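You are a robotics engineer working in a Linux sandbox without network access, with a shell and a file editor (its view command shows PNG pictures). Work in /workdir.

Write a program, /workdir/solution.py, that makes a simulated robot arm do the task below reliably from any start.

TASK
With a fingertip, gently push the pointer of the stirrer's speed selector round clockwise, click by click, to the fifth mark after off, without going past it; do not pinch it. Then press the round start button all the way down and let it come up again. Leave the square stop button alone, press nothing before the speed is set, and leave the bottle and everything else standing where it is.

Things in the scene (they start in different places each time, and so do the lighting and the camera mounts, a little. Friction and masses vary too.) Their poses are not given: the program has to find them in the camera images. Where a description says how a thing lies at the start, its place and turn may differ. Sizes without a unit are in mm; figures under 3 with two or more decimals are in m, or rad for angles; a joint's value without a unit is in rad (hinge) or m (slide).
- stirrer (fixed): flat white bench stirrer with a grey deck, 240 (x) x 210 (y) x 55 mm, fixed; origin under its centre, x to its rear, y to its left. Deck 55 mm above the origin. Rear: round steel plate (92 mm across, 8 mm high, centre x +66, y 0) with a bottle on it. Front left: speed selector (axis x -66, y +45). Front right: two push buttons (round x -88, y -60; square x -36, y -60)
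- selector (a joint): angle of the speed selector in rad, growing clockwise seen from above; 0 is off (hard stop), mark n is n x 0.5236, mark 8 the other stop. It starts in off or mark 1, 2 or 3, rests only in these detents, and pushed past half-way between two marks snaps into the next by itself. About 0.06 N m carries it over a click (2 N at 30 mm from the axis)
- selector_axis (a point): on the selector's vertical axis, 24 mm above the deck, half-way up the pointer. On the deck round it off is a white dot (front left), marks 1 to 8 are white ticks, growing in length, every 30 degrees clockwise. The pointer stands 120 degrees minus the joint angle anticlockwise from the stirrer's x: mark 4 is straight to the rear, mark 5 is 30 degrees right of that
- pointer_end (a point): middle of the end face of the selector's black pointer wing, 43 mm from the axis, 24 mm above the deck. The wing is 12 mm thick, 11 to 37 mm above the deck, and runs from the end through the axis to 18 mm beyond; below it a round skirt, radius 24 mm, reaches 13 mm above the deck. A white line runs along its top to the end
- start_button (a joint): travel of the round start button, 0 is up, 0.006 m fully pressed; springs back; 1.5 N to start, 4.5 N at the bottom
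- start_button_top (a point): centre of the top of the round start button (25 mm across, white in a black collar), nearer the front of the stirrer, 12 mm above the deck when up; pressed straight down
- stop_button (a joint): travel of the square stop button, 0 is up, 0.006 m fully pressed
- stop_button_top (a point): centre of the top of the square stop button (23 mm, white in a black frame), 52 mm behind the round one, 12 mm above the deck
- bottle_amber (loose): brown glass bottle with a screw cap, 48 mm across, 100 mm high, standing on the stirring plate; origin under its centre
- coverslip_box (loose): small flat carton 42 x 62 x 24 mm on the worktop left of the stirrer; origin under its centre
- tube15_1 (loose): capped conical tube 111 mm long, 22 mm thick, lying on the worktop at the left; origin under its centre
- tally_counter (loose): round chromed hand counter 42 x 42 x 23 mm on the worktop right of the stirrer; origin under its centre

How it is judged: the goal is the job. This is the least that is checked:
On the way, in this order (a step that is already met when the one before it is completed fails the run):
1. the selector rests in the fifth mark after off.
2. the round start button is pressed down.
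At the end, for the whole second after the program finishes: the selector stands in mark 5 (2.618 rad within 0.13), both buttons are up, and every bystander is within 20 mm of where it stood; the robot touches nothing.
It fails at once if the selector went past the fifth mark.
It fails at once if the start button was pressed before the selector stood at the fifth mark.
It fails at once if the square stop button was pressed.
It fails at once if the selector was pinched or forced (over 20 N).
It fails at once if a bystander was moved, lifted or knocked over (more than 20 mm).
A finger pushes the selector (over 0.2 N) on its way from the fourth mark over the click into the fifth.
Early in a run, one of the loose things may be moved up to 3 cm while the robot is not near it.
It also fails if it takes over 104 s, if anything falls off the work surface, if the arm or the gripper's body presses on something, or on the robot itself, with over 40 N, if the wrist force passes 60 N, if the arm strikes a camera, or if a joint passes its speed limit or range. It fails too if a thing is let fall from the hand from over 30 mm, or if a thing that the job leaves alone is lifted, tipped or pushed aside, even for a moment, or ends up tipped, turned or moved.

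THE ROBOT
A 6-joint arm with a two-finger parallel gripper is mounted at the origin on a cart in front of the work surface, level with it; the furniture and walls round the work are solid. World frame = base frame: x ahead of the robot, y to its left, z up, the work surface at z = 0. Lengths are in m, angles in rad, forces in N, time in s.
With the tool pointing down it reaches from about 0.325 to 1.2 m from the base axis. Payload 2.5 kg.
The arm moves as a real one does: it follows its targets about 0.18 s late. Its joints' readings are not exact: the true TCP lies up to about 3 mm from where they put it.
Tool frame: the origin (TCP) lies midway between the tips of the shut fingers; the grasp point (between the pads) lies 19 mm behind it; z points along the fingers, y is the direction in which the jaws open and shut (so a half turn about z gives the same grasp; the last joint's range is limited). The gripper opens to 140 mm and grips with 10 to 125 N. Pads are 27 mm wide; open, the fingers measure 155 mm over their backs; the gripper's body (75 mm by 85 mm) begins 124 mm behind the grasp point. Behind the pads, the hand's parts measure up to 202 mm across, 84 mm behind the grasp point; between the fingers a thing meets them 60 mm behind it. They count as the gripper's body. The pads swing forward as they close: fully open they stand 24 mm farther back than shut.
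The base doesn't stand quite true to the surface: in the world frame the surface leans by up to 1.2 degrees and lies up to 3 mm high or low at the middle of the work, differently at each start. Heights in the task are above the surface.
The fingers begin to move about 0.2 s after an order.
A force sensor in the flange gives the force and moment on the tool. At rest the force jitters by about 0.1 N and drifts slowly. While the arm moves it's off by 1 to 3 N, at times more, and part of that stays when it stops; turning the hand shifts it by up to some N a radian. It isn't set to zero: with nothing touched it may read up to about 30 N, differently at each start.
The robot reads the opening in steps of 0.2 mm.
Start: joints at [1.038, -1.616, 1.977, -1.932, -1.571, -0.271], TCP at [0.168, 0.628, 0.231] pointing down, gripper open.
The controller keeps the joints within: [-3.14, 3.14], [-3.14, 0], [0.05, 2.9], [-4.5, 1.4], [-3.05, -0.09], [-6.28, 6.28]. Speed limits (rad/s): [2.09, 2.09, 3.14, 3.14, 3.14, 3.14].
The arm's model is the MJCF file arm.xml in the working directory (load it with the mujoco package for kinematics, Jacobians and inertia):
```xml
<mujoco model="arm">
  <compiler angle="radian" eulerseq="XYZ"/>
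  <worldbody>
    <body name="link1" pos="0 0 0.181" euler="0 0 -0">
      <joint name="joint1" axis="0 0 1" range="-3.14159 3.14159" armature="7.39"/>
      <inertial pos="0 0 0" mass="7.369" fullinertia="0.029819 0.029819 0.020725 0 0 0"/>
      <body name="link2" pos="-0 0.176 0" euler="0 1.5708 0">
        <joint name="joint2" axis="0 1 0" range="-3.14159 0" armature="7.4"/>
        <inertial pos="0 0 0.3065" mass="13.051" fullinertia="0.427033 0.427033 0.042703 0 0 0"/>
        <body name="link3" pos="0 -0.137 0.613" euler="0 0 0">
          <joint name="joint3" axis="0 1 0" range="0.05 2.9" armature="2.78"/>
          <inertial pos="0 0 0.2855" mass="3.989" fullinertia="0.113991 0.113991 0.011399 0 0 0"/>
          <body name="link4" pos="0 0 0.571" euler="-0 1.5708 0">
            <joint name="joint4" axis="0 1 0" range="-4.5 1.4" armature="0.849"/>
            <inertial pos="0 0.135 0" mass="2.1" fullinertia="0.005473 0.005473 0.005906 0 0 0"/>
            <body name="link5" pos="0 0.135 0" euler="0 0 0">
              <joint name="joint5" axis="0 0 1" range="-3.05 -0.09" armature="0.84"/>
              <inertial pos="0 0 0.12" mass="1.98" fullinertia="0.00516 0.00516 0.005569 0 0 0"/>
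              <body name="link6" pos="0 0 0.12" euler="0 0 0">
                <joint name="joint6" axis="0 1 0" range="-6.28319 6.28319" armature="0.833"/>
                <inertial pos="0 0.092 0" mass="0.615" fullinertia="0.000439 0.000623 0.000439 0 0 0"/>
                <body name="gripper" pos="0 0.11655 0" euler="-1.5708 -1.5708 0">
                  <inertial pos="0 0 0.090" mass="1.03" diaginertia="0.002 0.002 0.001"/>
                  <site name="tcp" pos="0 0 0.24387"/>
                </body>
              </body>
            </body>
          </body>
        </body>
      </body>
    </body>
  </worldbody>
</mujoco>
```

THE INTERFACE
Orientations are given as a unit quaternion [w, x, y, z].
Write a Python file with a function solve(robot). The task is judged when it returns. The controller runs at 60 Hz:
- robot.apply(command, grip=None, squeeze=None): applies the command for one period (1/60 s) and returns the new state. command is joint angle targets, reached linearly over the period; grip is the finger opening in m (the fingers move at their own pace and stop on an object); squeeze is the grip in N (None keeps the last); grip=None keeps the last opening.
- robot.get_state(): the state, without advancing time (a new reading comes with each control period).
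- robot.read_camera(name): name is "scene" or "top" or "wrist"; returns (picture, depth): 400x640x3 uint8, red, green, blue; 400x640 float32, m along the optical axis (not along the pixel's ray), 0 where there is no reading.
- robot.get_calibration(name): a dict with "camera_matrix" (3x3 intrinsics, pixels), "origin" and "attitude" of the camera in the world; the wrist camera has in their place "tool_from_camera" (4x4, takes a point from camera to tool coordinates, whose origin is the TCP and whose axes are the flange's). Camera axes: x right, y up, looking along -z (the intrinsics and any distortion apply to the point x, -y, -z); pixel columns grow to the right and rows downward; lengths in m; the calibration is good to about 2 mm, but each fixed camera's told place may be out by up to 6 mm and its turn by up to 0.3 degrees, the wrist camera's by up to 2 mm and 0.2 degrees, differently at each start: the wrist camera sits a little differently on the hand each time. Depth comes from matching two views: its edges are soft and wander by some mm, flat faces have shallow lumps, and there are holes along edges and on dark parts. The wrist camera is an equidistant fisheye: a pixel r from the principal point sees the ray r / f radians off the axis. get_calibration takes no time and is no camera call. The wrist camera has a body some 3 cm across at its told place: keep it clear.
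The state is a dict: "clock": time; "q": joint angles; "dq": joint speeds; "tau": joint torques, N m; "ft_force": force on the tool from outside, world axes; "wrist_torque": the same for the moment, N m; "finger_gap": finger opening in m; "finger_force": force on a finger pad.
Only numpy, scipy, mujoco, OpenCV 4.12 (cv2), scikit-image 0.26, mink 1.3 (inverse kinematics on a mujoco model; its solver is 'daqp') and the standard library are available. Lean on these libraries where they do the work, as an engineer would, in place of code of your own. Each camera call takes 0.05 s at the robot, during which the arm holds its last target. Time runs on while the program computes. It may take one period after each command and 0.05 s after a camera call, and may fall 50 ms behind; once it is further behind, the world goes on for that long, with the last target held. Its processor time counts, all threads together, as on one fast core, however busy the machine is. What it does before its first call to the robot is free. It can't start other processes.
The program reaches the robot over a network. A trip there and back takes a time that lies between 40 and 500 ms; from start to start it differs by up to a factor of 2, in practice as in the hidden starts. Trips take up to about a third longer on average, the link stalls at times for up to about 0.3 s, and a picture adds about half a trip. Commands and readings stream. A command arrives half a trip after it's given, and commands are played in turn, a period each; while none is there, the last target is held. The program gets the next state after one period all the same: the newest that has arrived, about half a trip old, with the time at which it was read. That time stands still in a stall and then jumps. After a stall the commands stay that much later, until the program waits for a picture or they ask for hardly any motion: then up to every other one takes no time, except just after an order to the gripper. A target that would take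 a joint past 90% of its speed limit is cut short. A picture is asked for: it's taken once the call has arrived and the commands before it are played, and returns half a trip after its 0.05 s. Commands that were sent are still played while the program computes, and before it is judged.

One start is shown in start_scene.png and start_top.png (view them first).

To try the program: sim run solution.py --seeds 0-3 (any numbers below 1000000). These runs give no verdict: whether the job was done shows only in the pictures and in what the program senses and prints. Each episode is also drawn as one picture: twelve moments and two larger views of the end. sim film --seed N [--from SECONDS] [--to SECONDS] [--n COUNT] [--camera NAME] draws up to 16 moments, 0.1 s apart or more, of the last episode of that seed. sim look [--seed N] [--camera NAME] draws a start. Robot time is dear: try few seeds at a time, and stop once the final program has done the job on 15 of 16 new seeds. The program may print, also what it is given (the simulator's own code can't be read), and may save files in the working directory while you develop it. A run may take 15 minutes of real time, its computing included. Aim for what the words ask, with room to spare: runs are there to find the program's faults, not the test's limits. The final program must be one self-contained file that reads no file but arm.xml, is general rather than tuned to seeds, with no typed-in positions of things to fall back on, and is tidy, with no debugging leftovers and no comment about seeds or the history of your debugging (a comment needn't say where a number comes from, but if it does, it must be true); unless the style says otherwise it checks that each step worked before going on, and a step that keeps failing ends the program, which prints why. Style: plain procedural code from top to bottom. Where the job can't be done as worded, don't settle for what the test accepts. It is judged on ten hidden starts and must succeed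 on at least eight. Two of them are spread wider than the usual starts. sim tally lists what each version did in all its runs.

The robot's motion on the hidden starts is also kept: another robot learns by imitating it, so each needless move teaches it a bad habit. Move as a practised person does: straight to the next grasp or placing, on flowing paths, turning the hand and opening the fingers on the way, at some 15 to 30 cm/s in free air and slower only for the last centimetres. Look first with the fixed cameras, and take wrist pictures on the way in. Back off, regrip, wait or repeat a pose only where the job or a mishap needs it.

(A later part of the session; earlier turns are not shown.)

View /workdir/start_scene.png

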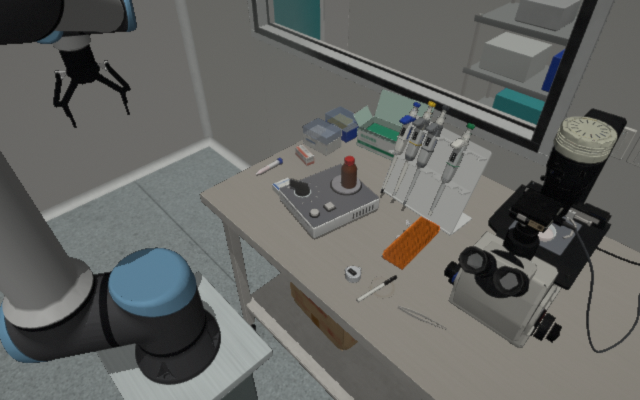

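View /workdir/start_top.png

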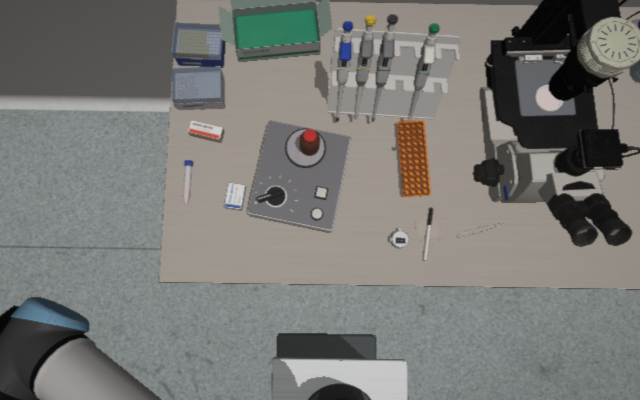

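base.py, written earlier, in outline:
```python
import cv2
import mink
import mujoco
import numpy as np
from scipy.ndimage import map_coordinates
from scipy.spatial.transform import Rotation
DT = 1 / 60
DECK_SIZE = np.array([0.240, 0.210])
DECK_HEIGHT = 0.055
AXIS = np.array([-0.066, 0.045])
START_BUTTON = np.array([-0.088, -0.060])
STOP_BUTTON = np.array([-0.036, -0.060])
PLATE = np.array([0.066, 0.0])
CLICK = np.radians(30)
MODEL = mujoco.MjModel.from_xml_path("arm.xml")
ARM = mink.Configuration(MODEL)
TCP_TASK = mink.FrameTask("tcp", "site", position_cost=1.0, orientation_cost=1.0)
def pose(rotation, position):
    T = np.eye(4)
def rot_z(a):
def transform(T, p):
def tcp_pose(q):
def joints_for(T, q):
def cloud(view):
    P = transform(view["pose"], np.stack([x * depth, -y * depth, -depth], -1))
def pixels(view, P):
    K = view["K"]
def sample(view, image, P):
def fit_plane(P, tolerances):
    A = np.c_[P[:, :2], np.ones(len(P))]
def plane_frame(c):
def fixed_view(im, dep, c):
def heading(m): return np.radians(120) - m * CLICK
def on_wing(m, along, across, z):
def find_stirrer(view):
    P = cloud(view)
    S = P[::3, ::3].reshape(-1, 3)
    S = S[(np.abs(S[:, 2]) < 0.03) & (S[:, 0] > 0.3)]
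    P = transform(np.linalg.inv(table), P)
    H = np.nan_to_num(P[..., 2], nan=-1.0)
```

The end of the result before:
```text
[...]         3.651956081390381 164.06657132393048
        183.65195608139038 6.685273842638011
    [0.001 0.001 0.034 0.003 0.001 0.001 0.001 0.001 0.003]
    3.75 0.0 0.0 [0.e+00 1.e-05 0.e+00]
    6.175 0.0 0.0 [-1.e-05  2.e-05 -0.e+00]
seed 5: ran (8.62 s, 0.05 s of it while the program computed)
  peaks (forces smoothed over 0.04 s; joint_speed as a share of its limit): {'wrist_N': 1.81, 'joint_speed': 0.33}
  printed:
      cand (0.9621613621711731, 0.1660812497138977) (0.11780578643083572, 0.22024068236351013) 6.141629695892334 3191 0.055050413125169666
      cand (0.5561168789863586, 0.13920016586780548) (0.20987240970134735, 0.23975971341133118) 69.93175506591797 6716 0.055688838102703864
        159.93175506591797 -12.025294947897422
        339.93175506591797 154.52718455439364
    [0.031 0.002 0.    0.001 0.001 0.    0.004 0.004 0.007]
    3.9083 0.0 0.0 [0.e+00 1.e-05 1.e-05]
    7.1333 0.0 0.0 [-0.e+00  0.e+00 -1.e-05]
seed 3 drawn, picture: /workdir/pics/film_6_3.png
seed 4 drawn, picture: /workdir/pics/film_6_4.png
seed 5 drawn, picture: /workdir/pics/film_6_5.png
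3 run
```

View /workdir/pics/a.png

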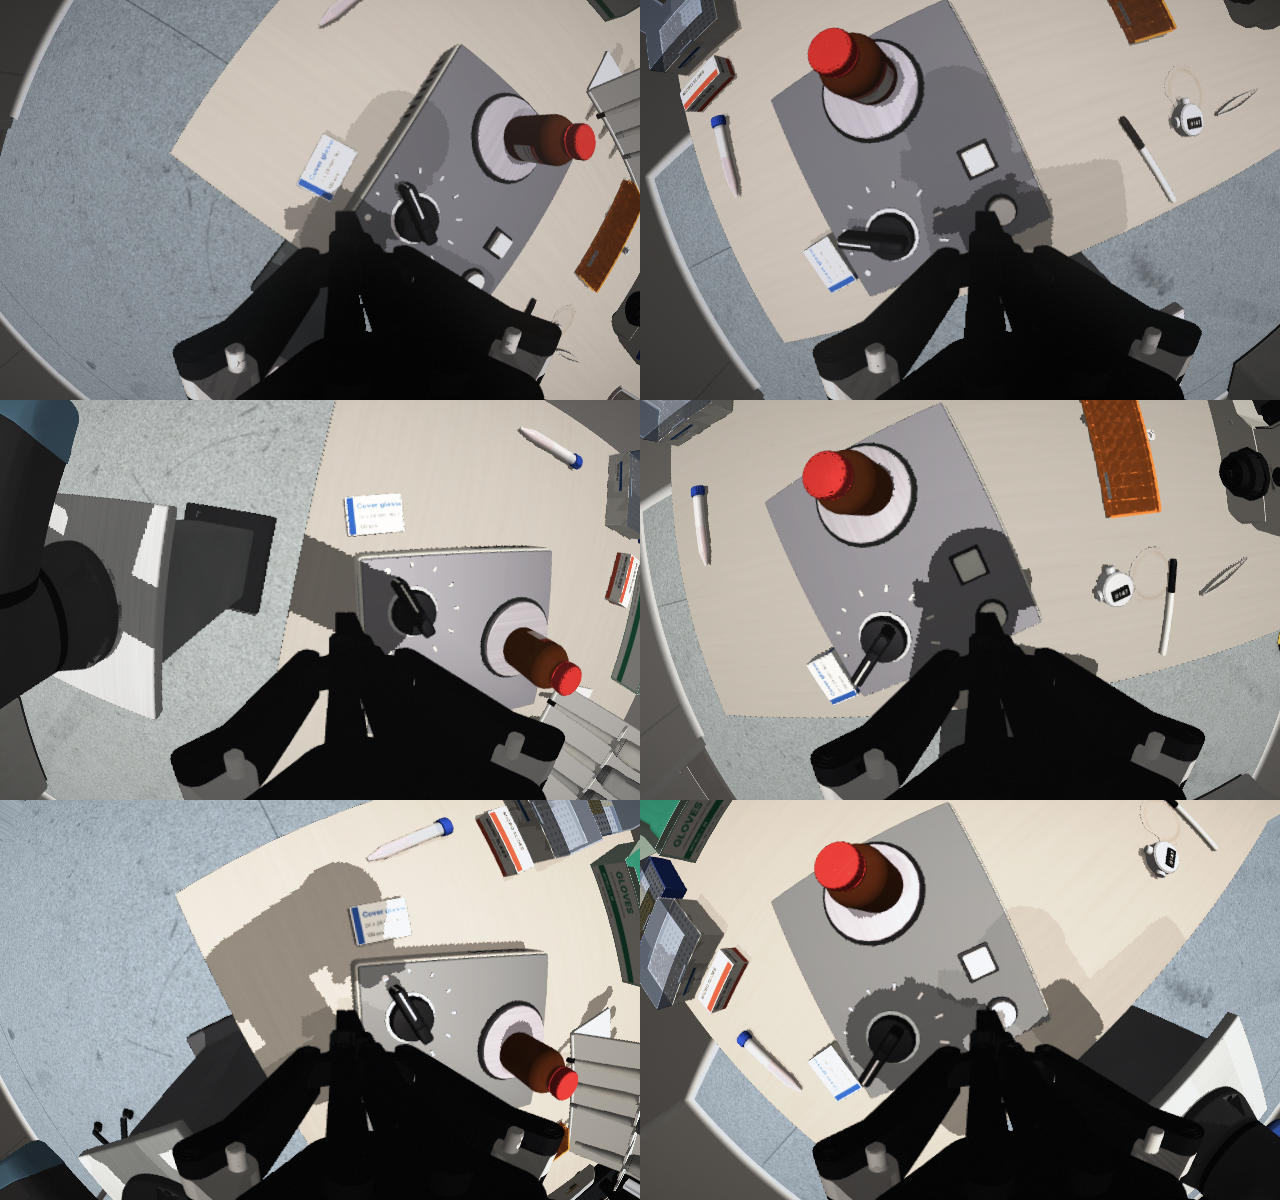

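```bash
cd /workdir; cat > t2.py <<'E'
from base import *
import pickle,glob,time
def wview(w):
    im,dep,c,st,q=w
    return dict(grey=cv2.cvtColor(im, cv2.COLOR_RGB2GRAY).astype(float), rgb=im, depth=dep, K=c["camera_matrix"], fisheye=True,pose=tcp_pose(st["q"])@c["tool_from_camera"])
if __name__=="__main__":
  rows=[]
  for f in sorted(glob.glob("data/probe*"), key=lambda f:f):
    d=pickle.load(open(f,"rb")); T=d["T"]; row=[]
    for w in d["wrist"]:
        v=wview(w)
        P=transform(np.linalg.inv(T),cloud(v)); S=P[::2,::2].reshape(-1,3)
        S=S[(np.abs(S[:,0])<0.11)&(np.abs(S[:,1])<0.095)&(np.abs(S[:,2])<0.015)]
        c=fit_plane(S,(0.008,0.004,0.002,0.002)); print(c, np.std(np.clip(np.c_[S[:,:2],np.ones(len(S))]@c-S[:,2],-.002,.002)), (T@plane_frame(c))[:3,2:].T.round(4))
        T2=T@plane_frame(c)
        r=0.0005
        gx,gy=np.mgrid[0.02:-0.13:-r,0.115:-0.115:-r]
        G=transform(T2,np.stack([gx,gy,0*gx],-1))
        o=cv2.cvtColor(sample(v,v["grey"],G).astype(np.uint8),cv2.COLOR_GRAY2BGR)
        for p in (AXIS,START_BUTTON,STOP_BUTTON): cv2.circle(o,(int((0.115-p[1])/r),int((0.02-p[0])/r)),2,(0,0,255),-1)
        H=np.nan_to_num(transform(np.linalg.inv(T2),cloud(v))[...,2],nan=-1)
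        u_,v_=pixels(v,G); h=map_coordinates(H,[v_,u_],order=0)
        hc=cv2.applyColorMap((np.clip((h+0.005)/0.05,0,1)*255).astype(np.uint8),cv2.COLORMAP_TURBO)
        row+=[o,hc]
    rows.append(np.hstack(row))
  cv2.imwrite("pics/a.png",np.vstack(rows))
  rows=[]
  for f in sorted(glob.glob("data/probe*")):
    d=pickle.load(open(f,"rb"))
    rows.append(np.hstack([cv2.resize((255*(w[0][170:290,290:440,::-1]/255)**0.5).astype(np.uint8),None,fx=4,fy=4,interpolation=cv2.INTER_CUBIC) for w in d["wrist"]]))
    v=wview(d["wrist"][0]); Tt=tcp_pose(d["wrist"][0][3]["q"])
    print(np.array(pixels(v,transform(Tt,np.array([[0.0135,0.0075,0],[0.0135,-0.0075,0]])))).T)
  cv2.imwrite("pics/b.png",np.vstack(rows))
E
python t2.py
```

View /workdir/pics/a.png

View /workdir/pics/b.png

View /workdir/pics/film_6_3.png

```text
[-0.00407763 -0.00095276  0.00461648] 0.0010066187355222305 [[0.0189 0.004  0.9998]
 [0.5042 0.1354 0.0547]]
[-0.00313596  0.00252481  0.00501405] 0.0009815893838400675 [[1.810e-02 5.000e-04 9.998e-01]
 [5.042e-01 1.354e-01 5.510e-02]]
[-0.00543304  0.00550118 -0.00108924] 0.0010630451745378634 [[-0.0114 -0.0053  0.9999]
 [ 0.5268  0.0735  0.0499]]
[-1.65694658e-03  9.57222147e-03 -2.87764063e-06] 0.001019612396218701 [[-0.0138 -0.0103  0.9999]
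 [ 0.5267  0.0735  0.051 ]]
[-0.00525419 -0.00299662  0.00148358] 0.0010505185830669628 [[ 0.0071 -0.0157  0.9999]
 [ 0.5562  0.1382  0.0512]]
[-0.00449243 -0.00045598  0.00164137] 0.0010119631472662166 [[ 0.0055 -0.0179  0.9998]
 [ 0.5562  0.1382  0.0514]]
[[354.91275546 209.7445244 ]
 [334.94679167 209.78369176]]
[[354.91066295 209.74483267]
 [334.94470156 209.78399816]]
[[354.90757529 209.74527086]
 [334.94166133 209.78443349]]
```

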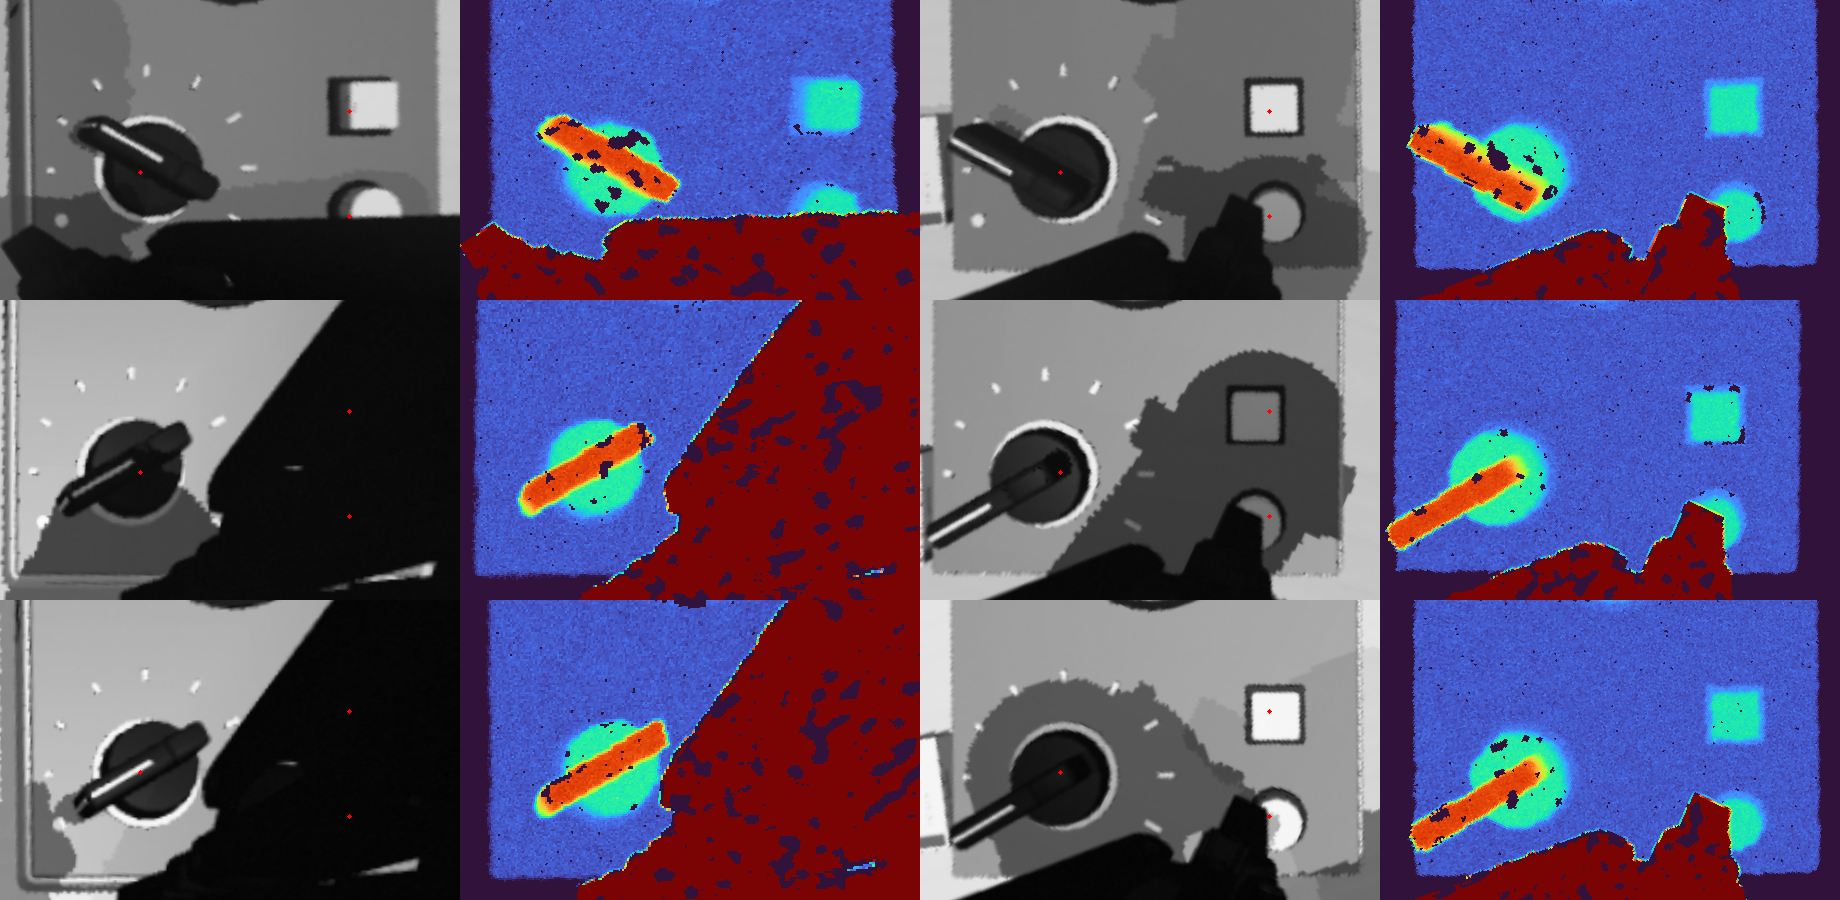

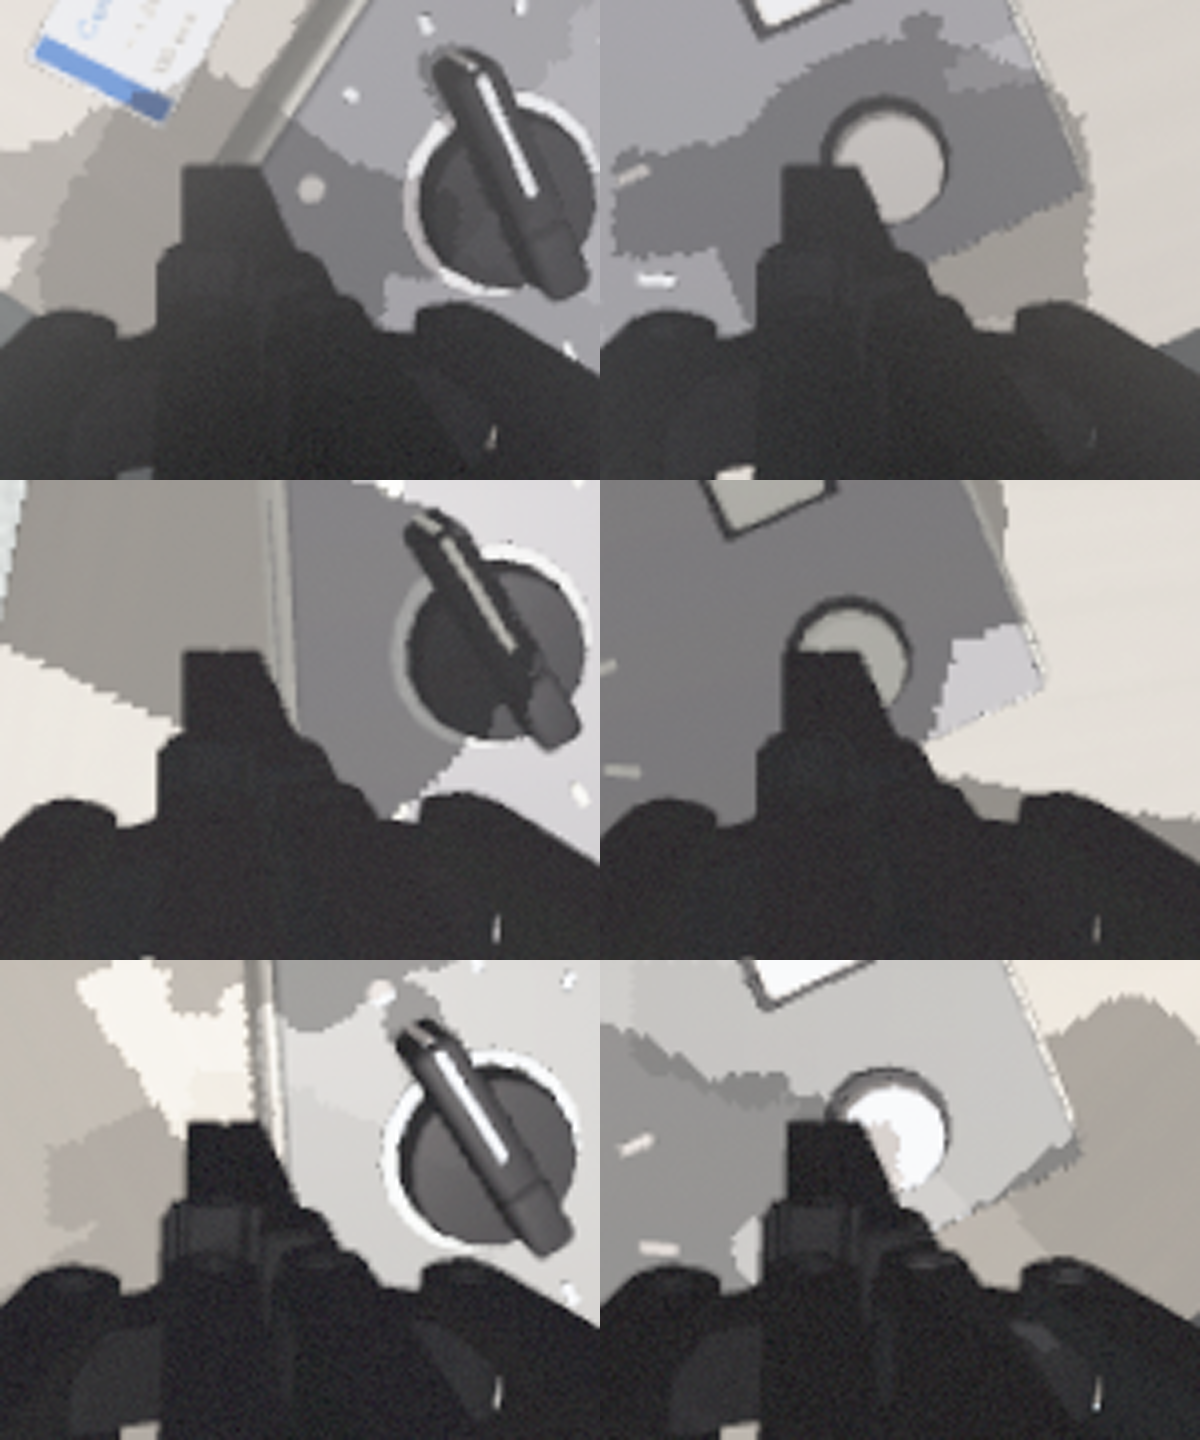

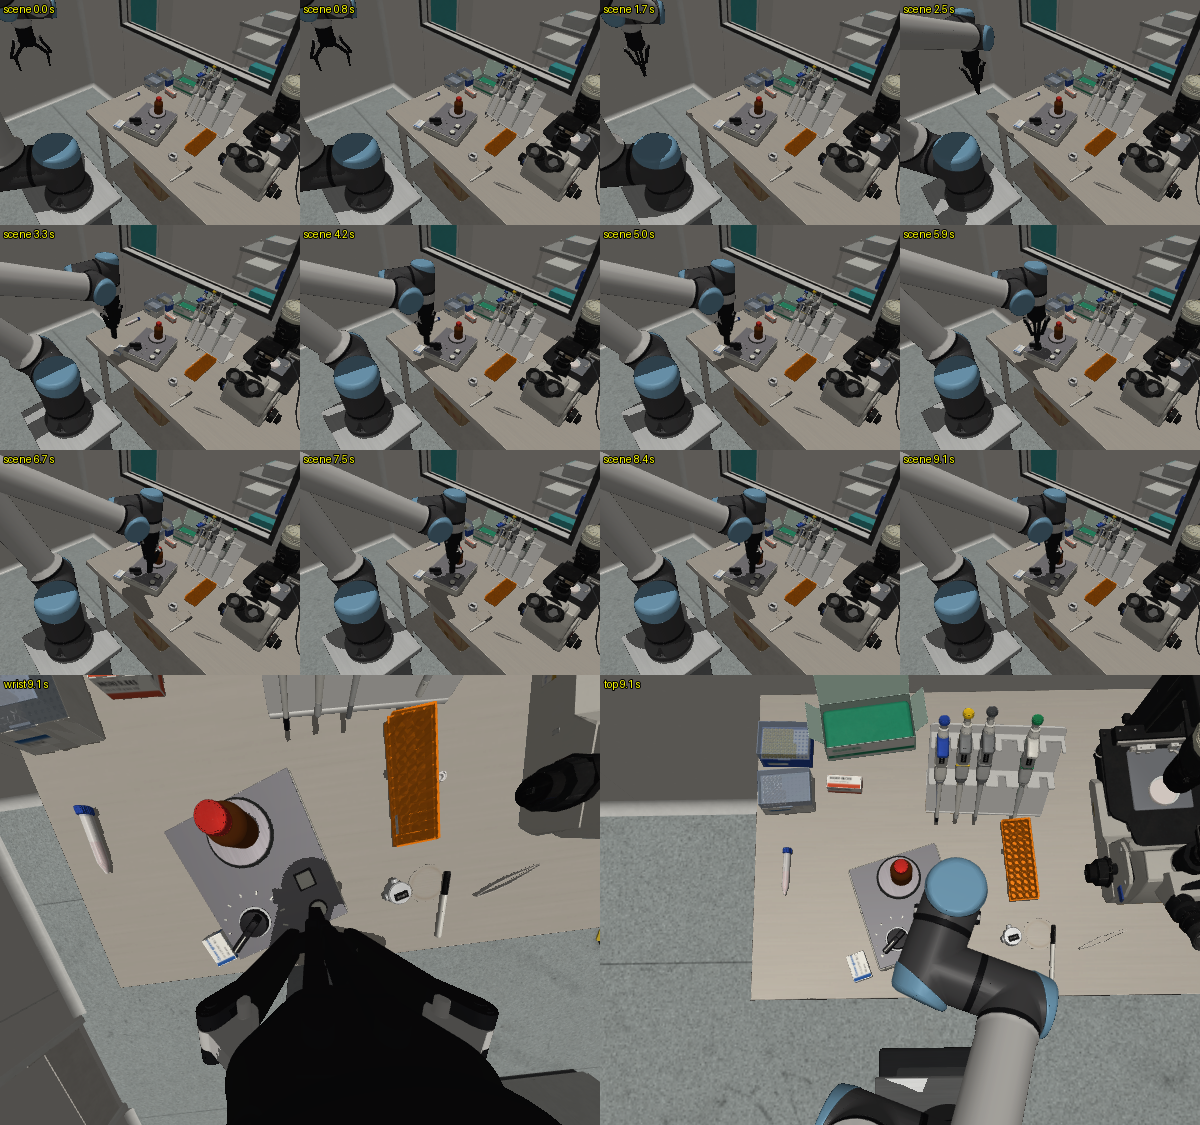

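```bash
cd /workdir; cat > t3.py <<'E'
from base import *
from t2 import wview
import pickle,glob,time
from scipy.optimize import least_squares, minimize
def box(p,c,half,a=0):
    d=np.abs((p-c)@rot_z(a)[:2,:2])-half
    return np.linalg.norm(np.maximum(d,0),axis=1)+np.minimum(d.max(1),0)
def disc(p,c,r): return np.linalg.norm(p-c,axis=1)-r
def level(v,T):
    P=transform(np.linalg.inv(T),cloud(v)); S=P[::2,::2].reshape(-1,3)
    S=S[(np.abs(S[:,0])<0.11)&(np.abs(S[:,1])<0.095)&(np.abs(S[:,2])<0.015)]
    return T@plane_frame(fit_plane(S,(0.008,0.004,0.002,0.002)))
def depthfit(v,T,m):
    P=transform(np.linalg.inv(T),cloud(v)).reshape(-1,3)
    P=P[(np.abs(P[:,0]+0.06)<0.055)&(np.abs(P[:,1])<0.1)]
    wing=P[np.abs(P[:,2]-0.036)<0.004,:2]; tops=P[np.abs(P[:,2]-0.0125)<0.002,:2]; deck=P[np.abs(P[:,2])<0.002,:2]
    a=heading(m); wc=AXIS+0.0125*np.array([np.cos(a),np.sin(a)])
    W=lambda p:box(p,wc,[0.0305,0.006],a)
    K=lambda p:np.min([disc(p,AXIS,0.024),disc(p,START_BUTTON,0.0125),box(p,STOP_BUTTON,0.0115),W(p)],0)
    deck=deck[K(deck)<0.018]
    def res(s): return 1000*np.maximum(np.r_[W(wing-s),K(tops-s),-K(deck-s)]+0.001,0)
    r=least_squares(res,[0,0],loss="soft_l1",x_scale=0.001)
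    return r.x, r.cost/len(r.fun)
def tickfit(v,T,s0):
    L=np.log(v["grey"]+5).astype(np.float32)
    th=cv2.GaussianBlur(cv2.morphologyEx(L,cv2.MORPH_TOPHAT,np.ones((9,9))),(0,0),1.0)
    r=0.00025; gx,gy=np.mgrid[-0.008:0.008:r,-0.008:0.008:r]; A=[];B=[]
    H=transform(np.linalg.inv(T),cloud(v))[...,2]
    for k in range(1,9):
        d=np.array([np.cos(heading(k)),np.sin(heading(k))]); c=AXIS+s0+0.051*d
        G=transform(T,np.stack([gx+c[0],gy+c[1],0*gx],-1))
        u_,v_=pixels(v,G); h=map_coordinates(H,[v_,u_],order=0)
        if np.nanmax(h)>0.008: continue
        o=sample(v,th,G); w=np.maximum(o-0.5*o.max(),0)
        A.append(k);B.append(c+[(w*gx).sum()/w.sum(),(w*gy).sum()/w.sum()])
    A=np.array(A);B=np.array(B)
    def res(x): 
        a=heading(A)+x[2]; return 1000*(AXIS+x[:2]+0.051*np.c_[np.cos(a),np.sin(a)]-B).ravel()
    f=least_squares(res,[0,0,0],loss="soft_l1",f_scale=0.5)
    return f.x, A, np.linalg.norm(B-AXIS-f.x[:2],axis=1)
if __name__=="__main__":
  for f in sorted(glob.glob("data/probe*")):
    d=pickle.load(open(f,"rb")); T=d["T"]
    for w in d["wrist"]:
        v=wview(w); t=time.time(); T2=level(v,T); t1=time.time(); s,c=depthfit(v,T2,d["m"]); t2=time.time()
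        x,A,R=tickfit(v,T2,s)
        print((s*1e3).round(1),round(c,3),"ticks",(x[:2]*1e3).round(1),np.degrees(x[2]).round(2),A,(R*1e3).round(1),round(t1-t,3),round(t2-t1,3))
    P=transform(np.linalg.inv(T2),cloud(v)).reshape(-1,3); P[:,:2]-=s
    dd=box(P[:,:2],STOP_BUTTON,0.0115)
    print("  stop profile",[(k,round(1e3*np.nanmedian(P[(np.abs(dd*1e3-k)<0.5)&(P[:,2]<0.03),2]),1)) for k in range(-6,8)])
    dd=disc(P[:,:2],START_BUTTON,0.0125)
    print("  start profile",[(k,round(1e3*np.nanmedian(P[(np.abs(dd*1e3-k)<0.5)&(P[:,2]<0.03),2]),1)) for k in range(-6,8)])
    Q=(P[:,:2]-AXIS)@rot_z(heading(d["m"]))[:2,:2]
    print("  wing",[(k,round(1e3*np.nanmedian(P[(np.abs(Q[:,0]*1e3-k)<1)&(np.abs(Q[:,1])<0.003),2]),1)) for k in range(24,48,2)])
E
python t3.py 2>&1 | sed 's/np.float64//g'; cat > v3.py <<'E'
import pickle,glob,numpy as np
import matplotlib; matplotlib.use("Agg"); import matplotlib.pyplot as plt
E
python v3.py
```

```text
numpy/lib/_nanfunctions_impl.py:1214: RuntimeWarning: Mean of empty slice
  return np.nanmean(a, axis, out=out, keepdims=keepdims)
[ 1.4 -3.3] 0.229 ticks [ 0.7 -3.4] 0.84 [1 2 3 4 5 6 7] [56.9 48.8 49.7 50.2 50.8 50.8 50.7] 0.027 0.046
[ 1.5 -1.8] 0.212 ticks [ 0.3 -2.1] 1.53 [3 4 5 6 7] [50.4 50.6 50.7 51.  50.3] 0.019 0.055
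  stop profile [(-6, (12.0)), (-5, (12.1)), (-4, (12.0)), (-3, (12.0)), (-2, (11.7)), (-1, (10.8)), (0, (7.6)), (1, (4.9)), (2, (3.7)), (3, (2.0)), (4, (0.7)), (5, (0.1)), (6, (-0.1)), (7, (-0.1))]
  start profile [(-6, (11.8)), (-5, (12.1)), (-4, (12.0)), (-3, (11.7)), (-2, (11.9)), (-1, (11.7)), (0, (10.7)), (1, (6.5)), (2, (3.3)), (3, (2.8)), (4, (0.8)), (5, (0.2)), (6, (0.1)), (7, (-0.1))]
  wing [(24, (36.7)), (26, (37.2)), (28, (37.2)), (30, (36.8)), (32, (37.0)), (34, (36.5)), (36, (36.6)), (38, (36.9)), (40, (36.3)), (42, (32.6)), (44, (11.1)), (46, (1.4))]
[0.7 4.3] 0.098 ticks [-0.8  5.3] -0.71 [1 2 3 4 5] [57.1 49.2 50.3 50.9 51.2] 0.019 0.037
[-1.1  7.8] 0.161 ticks [-1.5  7.1] 0.3 [1 2 3 4 5 6 7] [50.7 50.1 50.3 50.3 50.2 51.2 49.9] 0.017 0.066
  stop profile [(-6, (12.0)), (-5, (12.2)), (-4, (12.1)), (-3, (12.2)), (-2, (11.8)), (-1, (11.1)), (0, (8.8)), (1, (4.9)), (2, (3.7)), (3, (2.2)), (4, (0.8)), (5, (0.2)), (6, (-0.1)), (7, (0.0))]
  start profile [(-6, (12.2)), (-5, (12.3)), (-4, (12.3)), (-3, (12.1)), (-2, (12.1)), (-1, (10.7)), (0, (6.8)), (1, (4.2)), (2, (3.4)), (3, (1.9)), (4, (0.4)), (5, (0.1)), (6, (-0.1)), (7, (-0.0))]
  wing [(24, (37.4)), (26, (36.9)), (28, (37.4)), (30, (37.3)), (32, (37.3)), (34, (37.4)), (36, (37.1)), (38, (37.3)), (40, (36.9)), (42, (33.7)), (44, (30.7)), (46, (29.5))]
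[-0.2 -3.9] 0.148 ticks [-1.7 -1.9] -0.54 [1 2 3 4 5] [56.4 48.9 50.2 50.8 51.5] 0.012 0.03
[-1.9 -2.1] 0.198 ticks [-2.6 -2.1] 0.96 [1 2 3 4 5 6 7] [52.1 49.2 50.7 51.2 50.  50.7 50.9] 0.012 0.05
  stop profile [(-6, (12.1)), (-5, (12.1)), (-4, (12.1)), (-3, (12.0)), (-2, (11.8)), (-1, (11.1)), (0, (8.3)), (1, (4.9)), (2, (3.7)), (3, (1.9)), (4, (0.5)), (5, (0.2)), (6, (-0.1)), (7, (-0.0))]
  start profile [(-6, (11.8)), (-5, (12.1)), (-4, (11.9)), (-3, (11.7)), (-2, (11.9)), (-1, (11.8)), (0, (9.1)), (1, (5.0)), (2, (3.6)), (3, (2.0)), (4, (0.6)), (5, (0.1)), (6, (-0.1)), (7, (0.0))]
  wing [(24, (37.4)), (26, (37.1)), (28, (37.1)), (30, (37.5)), (32, (37.1)), (34, (37.2)), (36, (37.4)), (38, (37.3)), (40, (37.0)), (42, (34.1)), (44, (31.2)), (46, (nan))]
Traceback (most recent call last):
  File "/workdir/v3.py", line 2, in <module>
    import matplotlib; matplotlib.use("Agg"); import matplotlib.pyplot as plt
    ^^^^^^^^^^^^^^^^^
ModuleNotFoundError: No module named 'matplotlib'
```

```bash
cd /workdir; cat > solution.py <<'E'
"""Push a stirrer's speed selector round to mark 5 with a fingertip, then press its start button.

The fingers stay shut and point down. The back of one finger pushes the end of the pointer
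while the hand turns with it.

The "deck frame" has the stirrer's axes and its origin at the middle of the deck.
A "station" is a place of the hand, [x, y, z, yaw]: the TCP and the heading of the tool's x.
"""
import cv2
import mink
import mujoco
import numpy as np
from scipy.optimize import least_squares
from scipy.spatial.transform import Rotation

# The stirrer, in the deck frame.
DECK_SIZE = np.array([0.240, 0.210])
DECK_HEIGHT = 0.055
AXIS = np.array([-0.066, 0.045])
SKIRT_RADIUS = 0.024
WING_END, WING_TAIL, WING_HALF_WIDTH, WING_TOP = 0.043, 0.018, 0.006, 0.037
START_BUTTON, START_RADIUS = np.array([-0.088, -0.060]), 0.0125
STOP_BUTTON, STOP_HALF_WIDTH = np.array([-0.036, -0.060]), 0.0115
BUTTON_TOP, BUTTON_TRAVEL = 0.012, 0.006
PLATE, PLATE_RADIUS, PLATE_TOP = np.array([0.066, 0.0]), 0.046, 0.008
OFF_HEADING, CLICK = np.radians(120), np.radians(30)
GOAL_MARK = 5

# The push.
FINGER_THICKNESS = 0.0075
SLANT = np.radians(8)        # keeps the contact on the wing's end, where the lever is longest
PUSH_HEIGHT = 0.020          # of the fingertip: above the skirt, well below the wing's top
CLEAR_HEIGHT = 0.062
RUN_UP = 0.6                 # clicks between where the finger comes down and the pointer
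STOP_SHORT = 0.2             # clicks before the goal; the detent does the rest

# The press.
HOVER_HEIGHT = 0.042
BOTTOM_FORCE = 7.5           # more than the button's spring can give

# Motion.
PERIOD = 1 / 60
FREE_SPEED, NEAR_SPEED, PUSH_SPEED = 0.28, 0.16, 0.035
TURN_SPEED = 1.3
SETTLE_TIME = 0.2
BUMP_FORCE = 14.0
ATTEMPTS = 3

ARM = mink.Configuration(mujoco.MjModel.from_xml_path("arm.xml"))
TCP_TASK = mink.FrameTask("tcp", "site", position_cost=1.0, orientation_cost=1.0)


class Failure(Exception):
    """A step cannot be done; the message says why."""


# ---------------------------------------------------------------- geometry

def pose(rotation, position):
    matrix = np.eye(4)
    matrix[:3, :3], matrix[:3, 3] = rotation, position
    return matrix


def turn_z(angle):
    return Rotation.from_rotvec([0.0, 0.0, angle]).as_matrix()


def direction(angle):
    return np.array([np.cos(angle), np.sin(angle)])


def yaw_of(frame):
    return np.arctan2(frame[1, 0], frame[0, 0])


def to_world(frame, points):
    return points @ frame[:3, :3].T + frame[:3, 3]


def to_frame(frame, points):
    return (points - frame[:3, 3]) @ frame[:3, :3]


def pointer_heading(mark):
    return OFF_HEADING - mark * CLICK


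def tcp_pose(q):
    ARM.update(q)
    return ARM.get_transform_frame_to_world("tcp", "site").as_matrix()


def joints_for(station, q):
    """Joint angles near q that put the hand, pointing down, at a station in the world."""
    ARM.update(q)
    rotation = turn_z(station[3]) @ np.diag([1.0, -1.0, -1.0])
    TCP_TASK.set_target(mink.SE3.from_matrix(pose(rotation, station[:3])))
    for _ in range(3):
        ARM.integrate_inplace(mink.solve_ik(ARM, [TCP_TASK], 1.0, "daqp", damping=1e-9), 1.0)
    return ARM.q.copy()


# ---------------------------------------------------------------- seeing

def take_points(robot, camera):
    """Take a picture; return the world point of every pixel, NaN where there is no depth."""
    _, depth = robot.read_camera(camera)
    calibration = robot.get_calibration(camera)
    matrix = calibration["camera_matrix"]
    rows, columns = np.indices(depth.shape)
    x, y = (columns - matrix[0, 2]) / matrix[0, 0], (rows - matrix[1, 2]) / matrix[1, 1]
    if camera == "wrist":
        off_axis = np.maximum(np.hypot(x, y), 1e-9)
        stretch = np.tan(off_axis) / off_axis
        x, y = x * stretch, y * stretch
        frame = tcp_pose(robot.get_state()["q"]) @ calibration["tool_from_camera"]
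    else:
        attitude = Rotation.from_quat(calibration["attitude"], scalar_first=True)
        frame = pose(attitude.as_matrix(), calibration["origin"])
    depth = np.where(depth > 0, depth, np.nan)
    return to_world(frame, np.dstack([x * depth, -y * depth, -depth]))


def level_frame(points):
    """The frame, near the points' own, whose xy plane is the plane most of them lie in."""
    if len(points) < 200:
        raise Failure("too little of the surface is in the picture")
    design = np.c_[points[:, :2], np.ones(len(points))]
    plane = np.array([0.0, 0.0, np.median(points[:, 2])])
    for tolerance in (0.015, 0.008, 0.004, 0.003):
        near = np.abs(design @ plane - points[:, 2]) < tolerance
        plane = np.linalg.lstsq(design[near], points[near, 2], rcond=None)[0]
    tilt, _ = Rotation.align_vectors([[-plane[0], -plane[1], 1.0]], [[0.0, 0.0, 1.0]])
    return pose(tilt.as_matrix(), [0.0, 0.0, plane[2]])


def find_stirrer(world):
    """Deck frame and pointer's mark from a fixed camera's points, or None if it is not seen."""
    sparse = world[::3, ::3].reshape(-1, 3)
    table = level_frame(sparse[np.abs(sparse[:, 2]) < 0.03])
    points = to_frame(table, world)
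    at_deck_height = np.abs(points[..., 2] - DECK_HEIGHT) < 0.010
    mask = cv2.morphologyEx(at_deck_height.astype(np.uint8), cv2.MORPH_CLOSE, np.ones((3, 3)))
    count, labels = cv2.connectedComponents(cv2.morphologyEx(mask, cv2.MORPH_OPEN, np.ones((5, 5))))
    raised = world[points[..., 2] > DECK_HEIGHT + 0.02]
    for label in range(1, count):
        patch = points[(labels == label) & at_deck_height, :2]
        centre, size, degrees = cv2.minAreaRect(patch.astype(np.float32))
        if np.abs(np.sort(size)[::-1] - DECK_SIZE).max() > 0.02:
            continue
        # Of the two ways round, the right one has the wing at the selector's place.
        long_side = np.radians(degrees if size[0] > size[1] else degrees + 90)
        for yaw in (long_side, long_side + np.pi):
            deck = table @ pose(turn_z(yaw), [*centre, DECK_HEIGHT])
            local = to_frame(deck, raised)
            spokes = local[:, :2] - AXIS
            radius = np.linalg.norm(spokes, axis=1)
            low = local[:, 2] < WING_TOP + 0.01
            wing = spokes[low & (radius > SKIRT_RADIUS) & (radius < WING_END)]
            bottle = ~low & (np.linalg.norm(local[:, :2] - PLATE, axis=1) < PLATE_RADIUS)
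            if len(wing) >= 5 and bottle.sum() >= 20:
                x, y = np.median(wing, axis=0)
                return deck, round((OFF_HEADING - np.arctan2(y, x)) / CLICK) % 12
    return None


def outside_disc(points, centre, radius):
    return np.linalg.norm(points - centre, axis=1) - radius


def outside_box(points, centre, half_size, yaw=0.0):
    excess = np.abs((points - centre) @ turn_z(yaw)[:2, :2]) - half_size
    return np.linalg.norm(np.maximum(excess, 0), axis=1) + np.minimum(excess.max(axis=1), 0)


def outside_wing(points, mark):
    heading = pointer_heading(mark)
    centre = AXIS + (WING_END - WING_TAIL) / 2 * direction(heading)
    return outside_box(points, centre, [(WING_END + WING_TAIL) / 2, WING_HALF_WIDTH], heading)


def outside_controls(points, mark):
    return np.min([outside_wing(points, mark),
                   outside_disc(points, AXIS, SKIRT_RADIUS),
                   outside_disc(points, START_BUTTON, START_RADIUS),
                   outside_box(points, STOP_BUTTON, STOP_HALF_WIDTH),
                   outside_disc(points, PLATE, PLATE_RADIUS)], axis=0)


def fit_stirrer(world, deck, expected_mark):
    """Refine the deck frame with the wrist camera's points and read the pointer, in marks."""
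    points = to_frame(deck, world)
    # Depth is smeared round the edges of the hand and the bottle.
    tall = cv2.dilate((points[..., 2] > WING_TOP + 0.02).astype(np.uint8), np.ones((5, 5)))
    points = points[(tall == 0) & (np.abs(points[..., :2]) < DECK_SIZE / 2 - 0.005).all(axis=2)]
    level = level_frame(points[np.abs(points[:, 2]) < 0.015][::4])
    points = to_frame(level, points)
    flat, height = points[:, :2], points[:, 2]

    by_selector = outside_disc(flat, AXIS, WING_END) < 0.02
    wing = flat[by_selector & (np.abs(height - WING_TOP) < 0.004)]
    if len(wing) < 100:
        raise Failure("the wrist camera does not see the pointer")
    x, y = np.linalg.svd(wing - wing.mean(axis=0), full_matrices=False)[2][0]
    slip = (pointer_heading(expected_mark) - np.arctan2(y, x) + np.pi / 2) % np.pi - np.pi / 2
    mark = expected_mark + slip / CLICK
    near = outside_controls(flat, mark) < 0.018
    tops = flat[near & (height > PLATE_TOP - 0.001) & (height < BUTTON_TOP + 0.003)][::2]
    bare = flat[near & (np.abs(height) < 0.002)][::2]
    wing = wing[::2]

    def misfit(guess):
        """How far, in mm, raised points lie outside their parts and bare deck lies inside them."""
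        shift, turn, pointer = guess[:2], turn_z(guess[2])[:2, :2], guess[3]
        astray = np.r_[outside_wing((wing - shift) @ turn, pointer),
                       outside_controls((tops - shift) @ turn, pointer),
                       -outside_controls((bare - shift) @ turn, pointer)]
        return 1000 * np.maximum(astray + 0.001, 0)

    fit = least_squares(misfit, [0, 0, 0, mark], loss="soft_l1",
                        x_scale=[0.001, 0.001, 0.01, 0.05], ftol=1e-3)
    if np.mean(fit.fun > 3.0) > 0.05:
        raise Failure("the wrist picture does not match the stirrer")
    return deck @ level @ pose(turn_z(fit.x[2]), [*fit.x[:2], 0.0]), fit.x[3]


def start_button_is_up(world, deck):
    points = to_frame(deck, world).reshape(-1, 3)
    over = outside_disc(points[:, :2], START_BUTTON, START_RADIUS) < -0.003
    heights = points[over & (points[:, 2] < 2 * BUTTON_TOP), 2]
    return len(heights) >= 10 and np.median(heights) > BUTTON_TOP - BUTTON_TRAVEL / 3


# ---------------------------------------------------------------- moving

def tool_force(state):
    """The force reading in the tool's axes, in which the sensor's offset stays put."""
    return state["ft_force"] @ tcp_pose(state["q"])[:3, :3]


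def plan(q, deck, legs, blend):
    """World stations, one a period, along (deck station, speed) legs with rounded corners."""
    start = tcp_pose(q)
    stations = np.array([[*start[:3, 3], yaw_of(start)]]
                        + [[*to_world(deck, np.array(s[:3])), s[3] + yaw_of(deck)] for s, _ in legs])
    stations[:, 3] = np.unwrap(stations[:, 3])
    steps = np.diff(stations, axis=0)
    durations = np.maximum(np.linalg.norm(steps[:, :3], axis=1) / [speed for _, speed in legs],
                           np.abs(steps[:, 3]) / TURN_SPEED)
    times = np.r_[0.0, np.cumsum(durations)]
    window = np.hanning(round(blend / PERIOD))
    ticks = np.arange(2 - len(window), times[-1] / PERIOD + len(window) - 1) * PERIOD
    return np.column_stack([np.convolve(np.interp(ticks, times, column), window / window.sum(), "valid")
                            for column in stations.T])


def glide(robot, q, deck, legs, blend=0.4):
    """Move along the legs and let the arm catch up. Returns the last joint target."""
    path = plan(q, deck, legs, blend)
    unloaded = tool_force(robot.get_state())
    for station in [*path, *[path[-1]] * round(SETTLE_TIME / PERIOD)]:
        q = joints_for(station, q)
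        state = robot.apply(q, grip=0.0, squeeze=20.0)
        if np.linalg.norm(tool_force(state) - unloaded) > BUMP_FORCE:
            raise Failure("the hand ran into something")
    return q


def push_station(mark, height=PUSH_HEIGHT):
    """The station at which the finger's back touches the wing's end when that stands at mark."""
    heading = pointer_heading(mark)
    yaw = heading - SLANT
    corner = AXIS + WING_END * direction(heading) + WING_HALF_WIDTH * direction(heading + np.pi / 2)
    return [*(corner + FINGER_THICKNESS * direction(yaw + np.pi / 2)), height, yaw]


def look_station(mark):
    """A station on the way in to the pointer from which the fingers do not hide the selector."""
    yaw = pointer_heading(mark) - SLANT
    return [*(AXIS + 0.015 * direction(yaw) + 0.070 * direction(yaw + np.pi / 2)), CLEAR_HEIGHT, yaw]


def push_pointer(robot, q, deck, mark, stop):
    """Come down behind the pointer, push it over each click up to stop, go on to the button."""
    entry = push_station(mark - RUN_UP)
    entry[3] = push_station(mark)[3]
    arc = [push_station(m) for m in np.linspace(mark, stop, round((stop - mark) * 10) + 1)]
    yaw = arc[-1][3]
    q = glide(robot, q, deck,
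              [(entry, NEAR_SPEED)] + [(station, PUSH_SPEED) for station in arc]
              + [(arc[-1], PUSH_SPEED)])
    lifted = push_station(stop - 0.15, CLEAR_HEIGHT)
    lifted[3] = yaw
    return glide(robot, q, deck,
                 [(lifted, NEAR_SPEED), ([*START_BUTTON, HOVER_HEIGHT, yaw], NEAR_SPEED)])


def press_start(robot, q, deck):
    yaw = yaw_of(tcp_pose(q)) - yaw_of(deck)
    unloaded = tool_force(robot.get_state())
    legs = [([*START_BUTTON, BUTTON_TOP + 0.004, yaw], 0.08),
            ([*START_BUTTON, BUTTON_TOP - BUTTON_TRAVEL - 0.004, yaw], 0.002)]
    pressed = False
    for station in plan(q, deck, legs, 0.3):
        q = joints_for(station, q)
        state = robot.apply(q)
        if (unloaded - tool_force(state))[2] > BOTTOM_FORCE:
            pressed = True
            break
    q = glide(robot, q, deck, [([*START_BUTTON, BUTTON_TOP + 0.002, yaw], 0.02),
                               ([*START_BUTTON, CLEAR_HEIGHT, yaw], NEAR_SPEED)], 0.2)
    return q, pressed


def do_job(robot):
    q = robot.get_state()["q"]
    deck, mark = find_stirrer(take_points(robot, "top"))
    q = glide(robot, q, deck, [(look_station(mark), FREE_SPEED)], blend=0.6)
    deck, reading = fit_stirrer(take_points(robot, "wrist"), deck, mark)
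    print(mark, reading)
    q = push_pointer(robot, q, deck, mark, GOAL_MARK - STOP_SHORT)
    deck, reading = fit_stirrer(take_points(robot, "wrist"), deck, GOAL_MARK)
    print(reading)
    if abs(reading - GOAL_MARK) > 0.25:
        raise Failure("not at 5")
    q, pressed = press_start(robot, q, deck)
    print(pressed, start_button_is_up(take_points(robot, "wrist"), deck))


def solve(robot):
    try:
        do_job(robot)
    except Failure as failure:
        print(f"Stopped: {failure}.")
E
cat > t4.py <<'E'
import solution as S, numpy as np, pickle, glob, time
from t3 import tickfit
from t2 import wview
class R:
    def __init__(s,w): s.w=w
    def read_camera(s,n): return s.w[:2]
    def get_calibration(s,n): return s.w[2]
    def get_state(s): return s.w[3]
for f in sorted(glob.glob("data/cap*")):
    d=pickle.load(open(f,"rb"))
    for n in ("top","scene"):
        t=time.process_time(); r=S.find_stirrer(S.take_points(R(d[n]),n)); t=time.process_time()-t
        print(n, r and (r[0][:3,3].round(4),np.degrees(S.yaw_of(r[0])).round(2),r[1]),round(t,3))
for f in sorted(glob.glob("data/probe*")):
    d=pickle.load(open(f,"rb")); T,m=S.find_stirrer(S.take_points(R(d["top"]),"top"))
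    print("top",S.to_world(T,np.r_[S.AXIS,0]).round(4),np.degrees(S.yaw_of(T)).round(2),m)
    for w in d["wrist"]:
        t=time.process_time(); D,r=S.fit_stirrer(S.take_points(R(w),"wrist"),T,m); t=time.process_time()-t
        x,A,Rr=tickfit(wview(w),D,np.zeros(2))
        print("  ",S.to_world(D,np.r_[S.AXIS,0]).round(4),np.degrees(S.yaw_of(D)).round(2),round(r,3),round(t,3),"ticks",(x[:2]*1e3).round(1),np.degrees(x[2]).round(2))
E
sed -i 's/for k in range(1,9):/for k in range(2,9):/; s/0\.051/0.0505/g' t3.py; python t4.py
```

```text
top (array([0.5299, 0.1457, 0.0544]), np.float64(1.17), 2) 0.035
scene (array([0.5239, 0.1502, 0.0551]), np.float64(1.36), 2) 0.026
top (array([0.5463, 0.1542, 0.0629]), np.float64(-5.67), 3) 0.025
scene (array([0.5395, 0.1521, 0.0653]), np.float64(-6.22), 3) 0.029
top (array([0.6233, 0.1703, 0.0483]), np.float64(13.45), 1) 0.021
scene (array([0.6316, 0.1652, 0.053 ]), np.float64(13.37), 1) 0.026
top [0.4348 0.176  0.051 ] 3.47 2
   [0.4373 0.1728 0.0558] 4.4 2.011 0.066 ticks [-0.8 -0.5] 0.61
   [0.4374 0.1743 0.0563] 4.29 1.924 0.077 ticks [-1.1 -0.4] 0.78
top [0.45   0.097  0.0497] 17.18 0
   [0.4497 0.1013 0.0492] 17.23 0.036 0.077 ticks [-0.8 -0. ] 0.19
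   [0.4476 0.1042 0.0502] 17.07 -0.001 0.138 ticks [-0.7 -0.4] 0.34
top [0.5097 0.2034 0.051 ] -20.34 0
   [0.5081 0.2    0.0525] -19.34 0.038 0.056 ticks [-0.8 -0. ] 0.2
   [0.5073 0.2016 0.0528] -19.55 -0.005 0.085 ticks [-0.7 -0.3] 0.54
```

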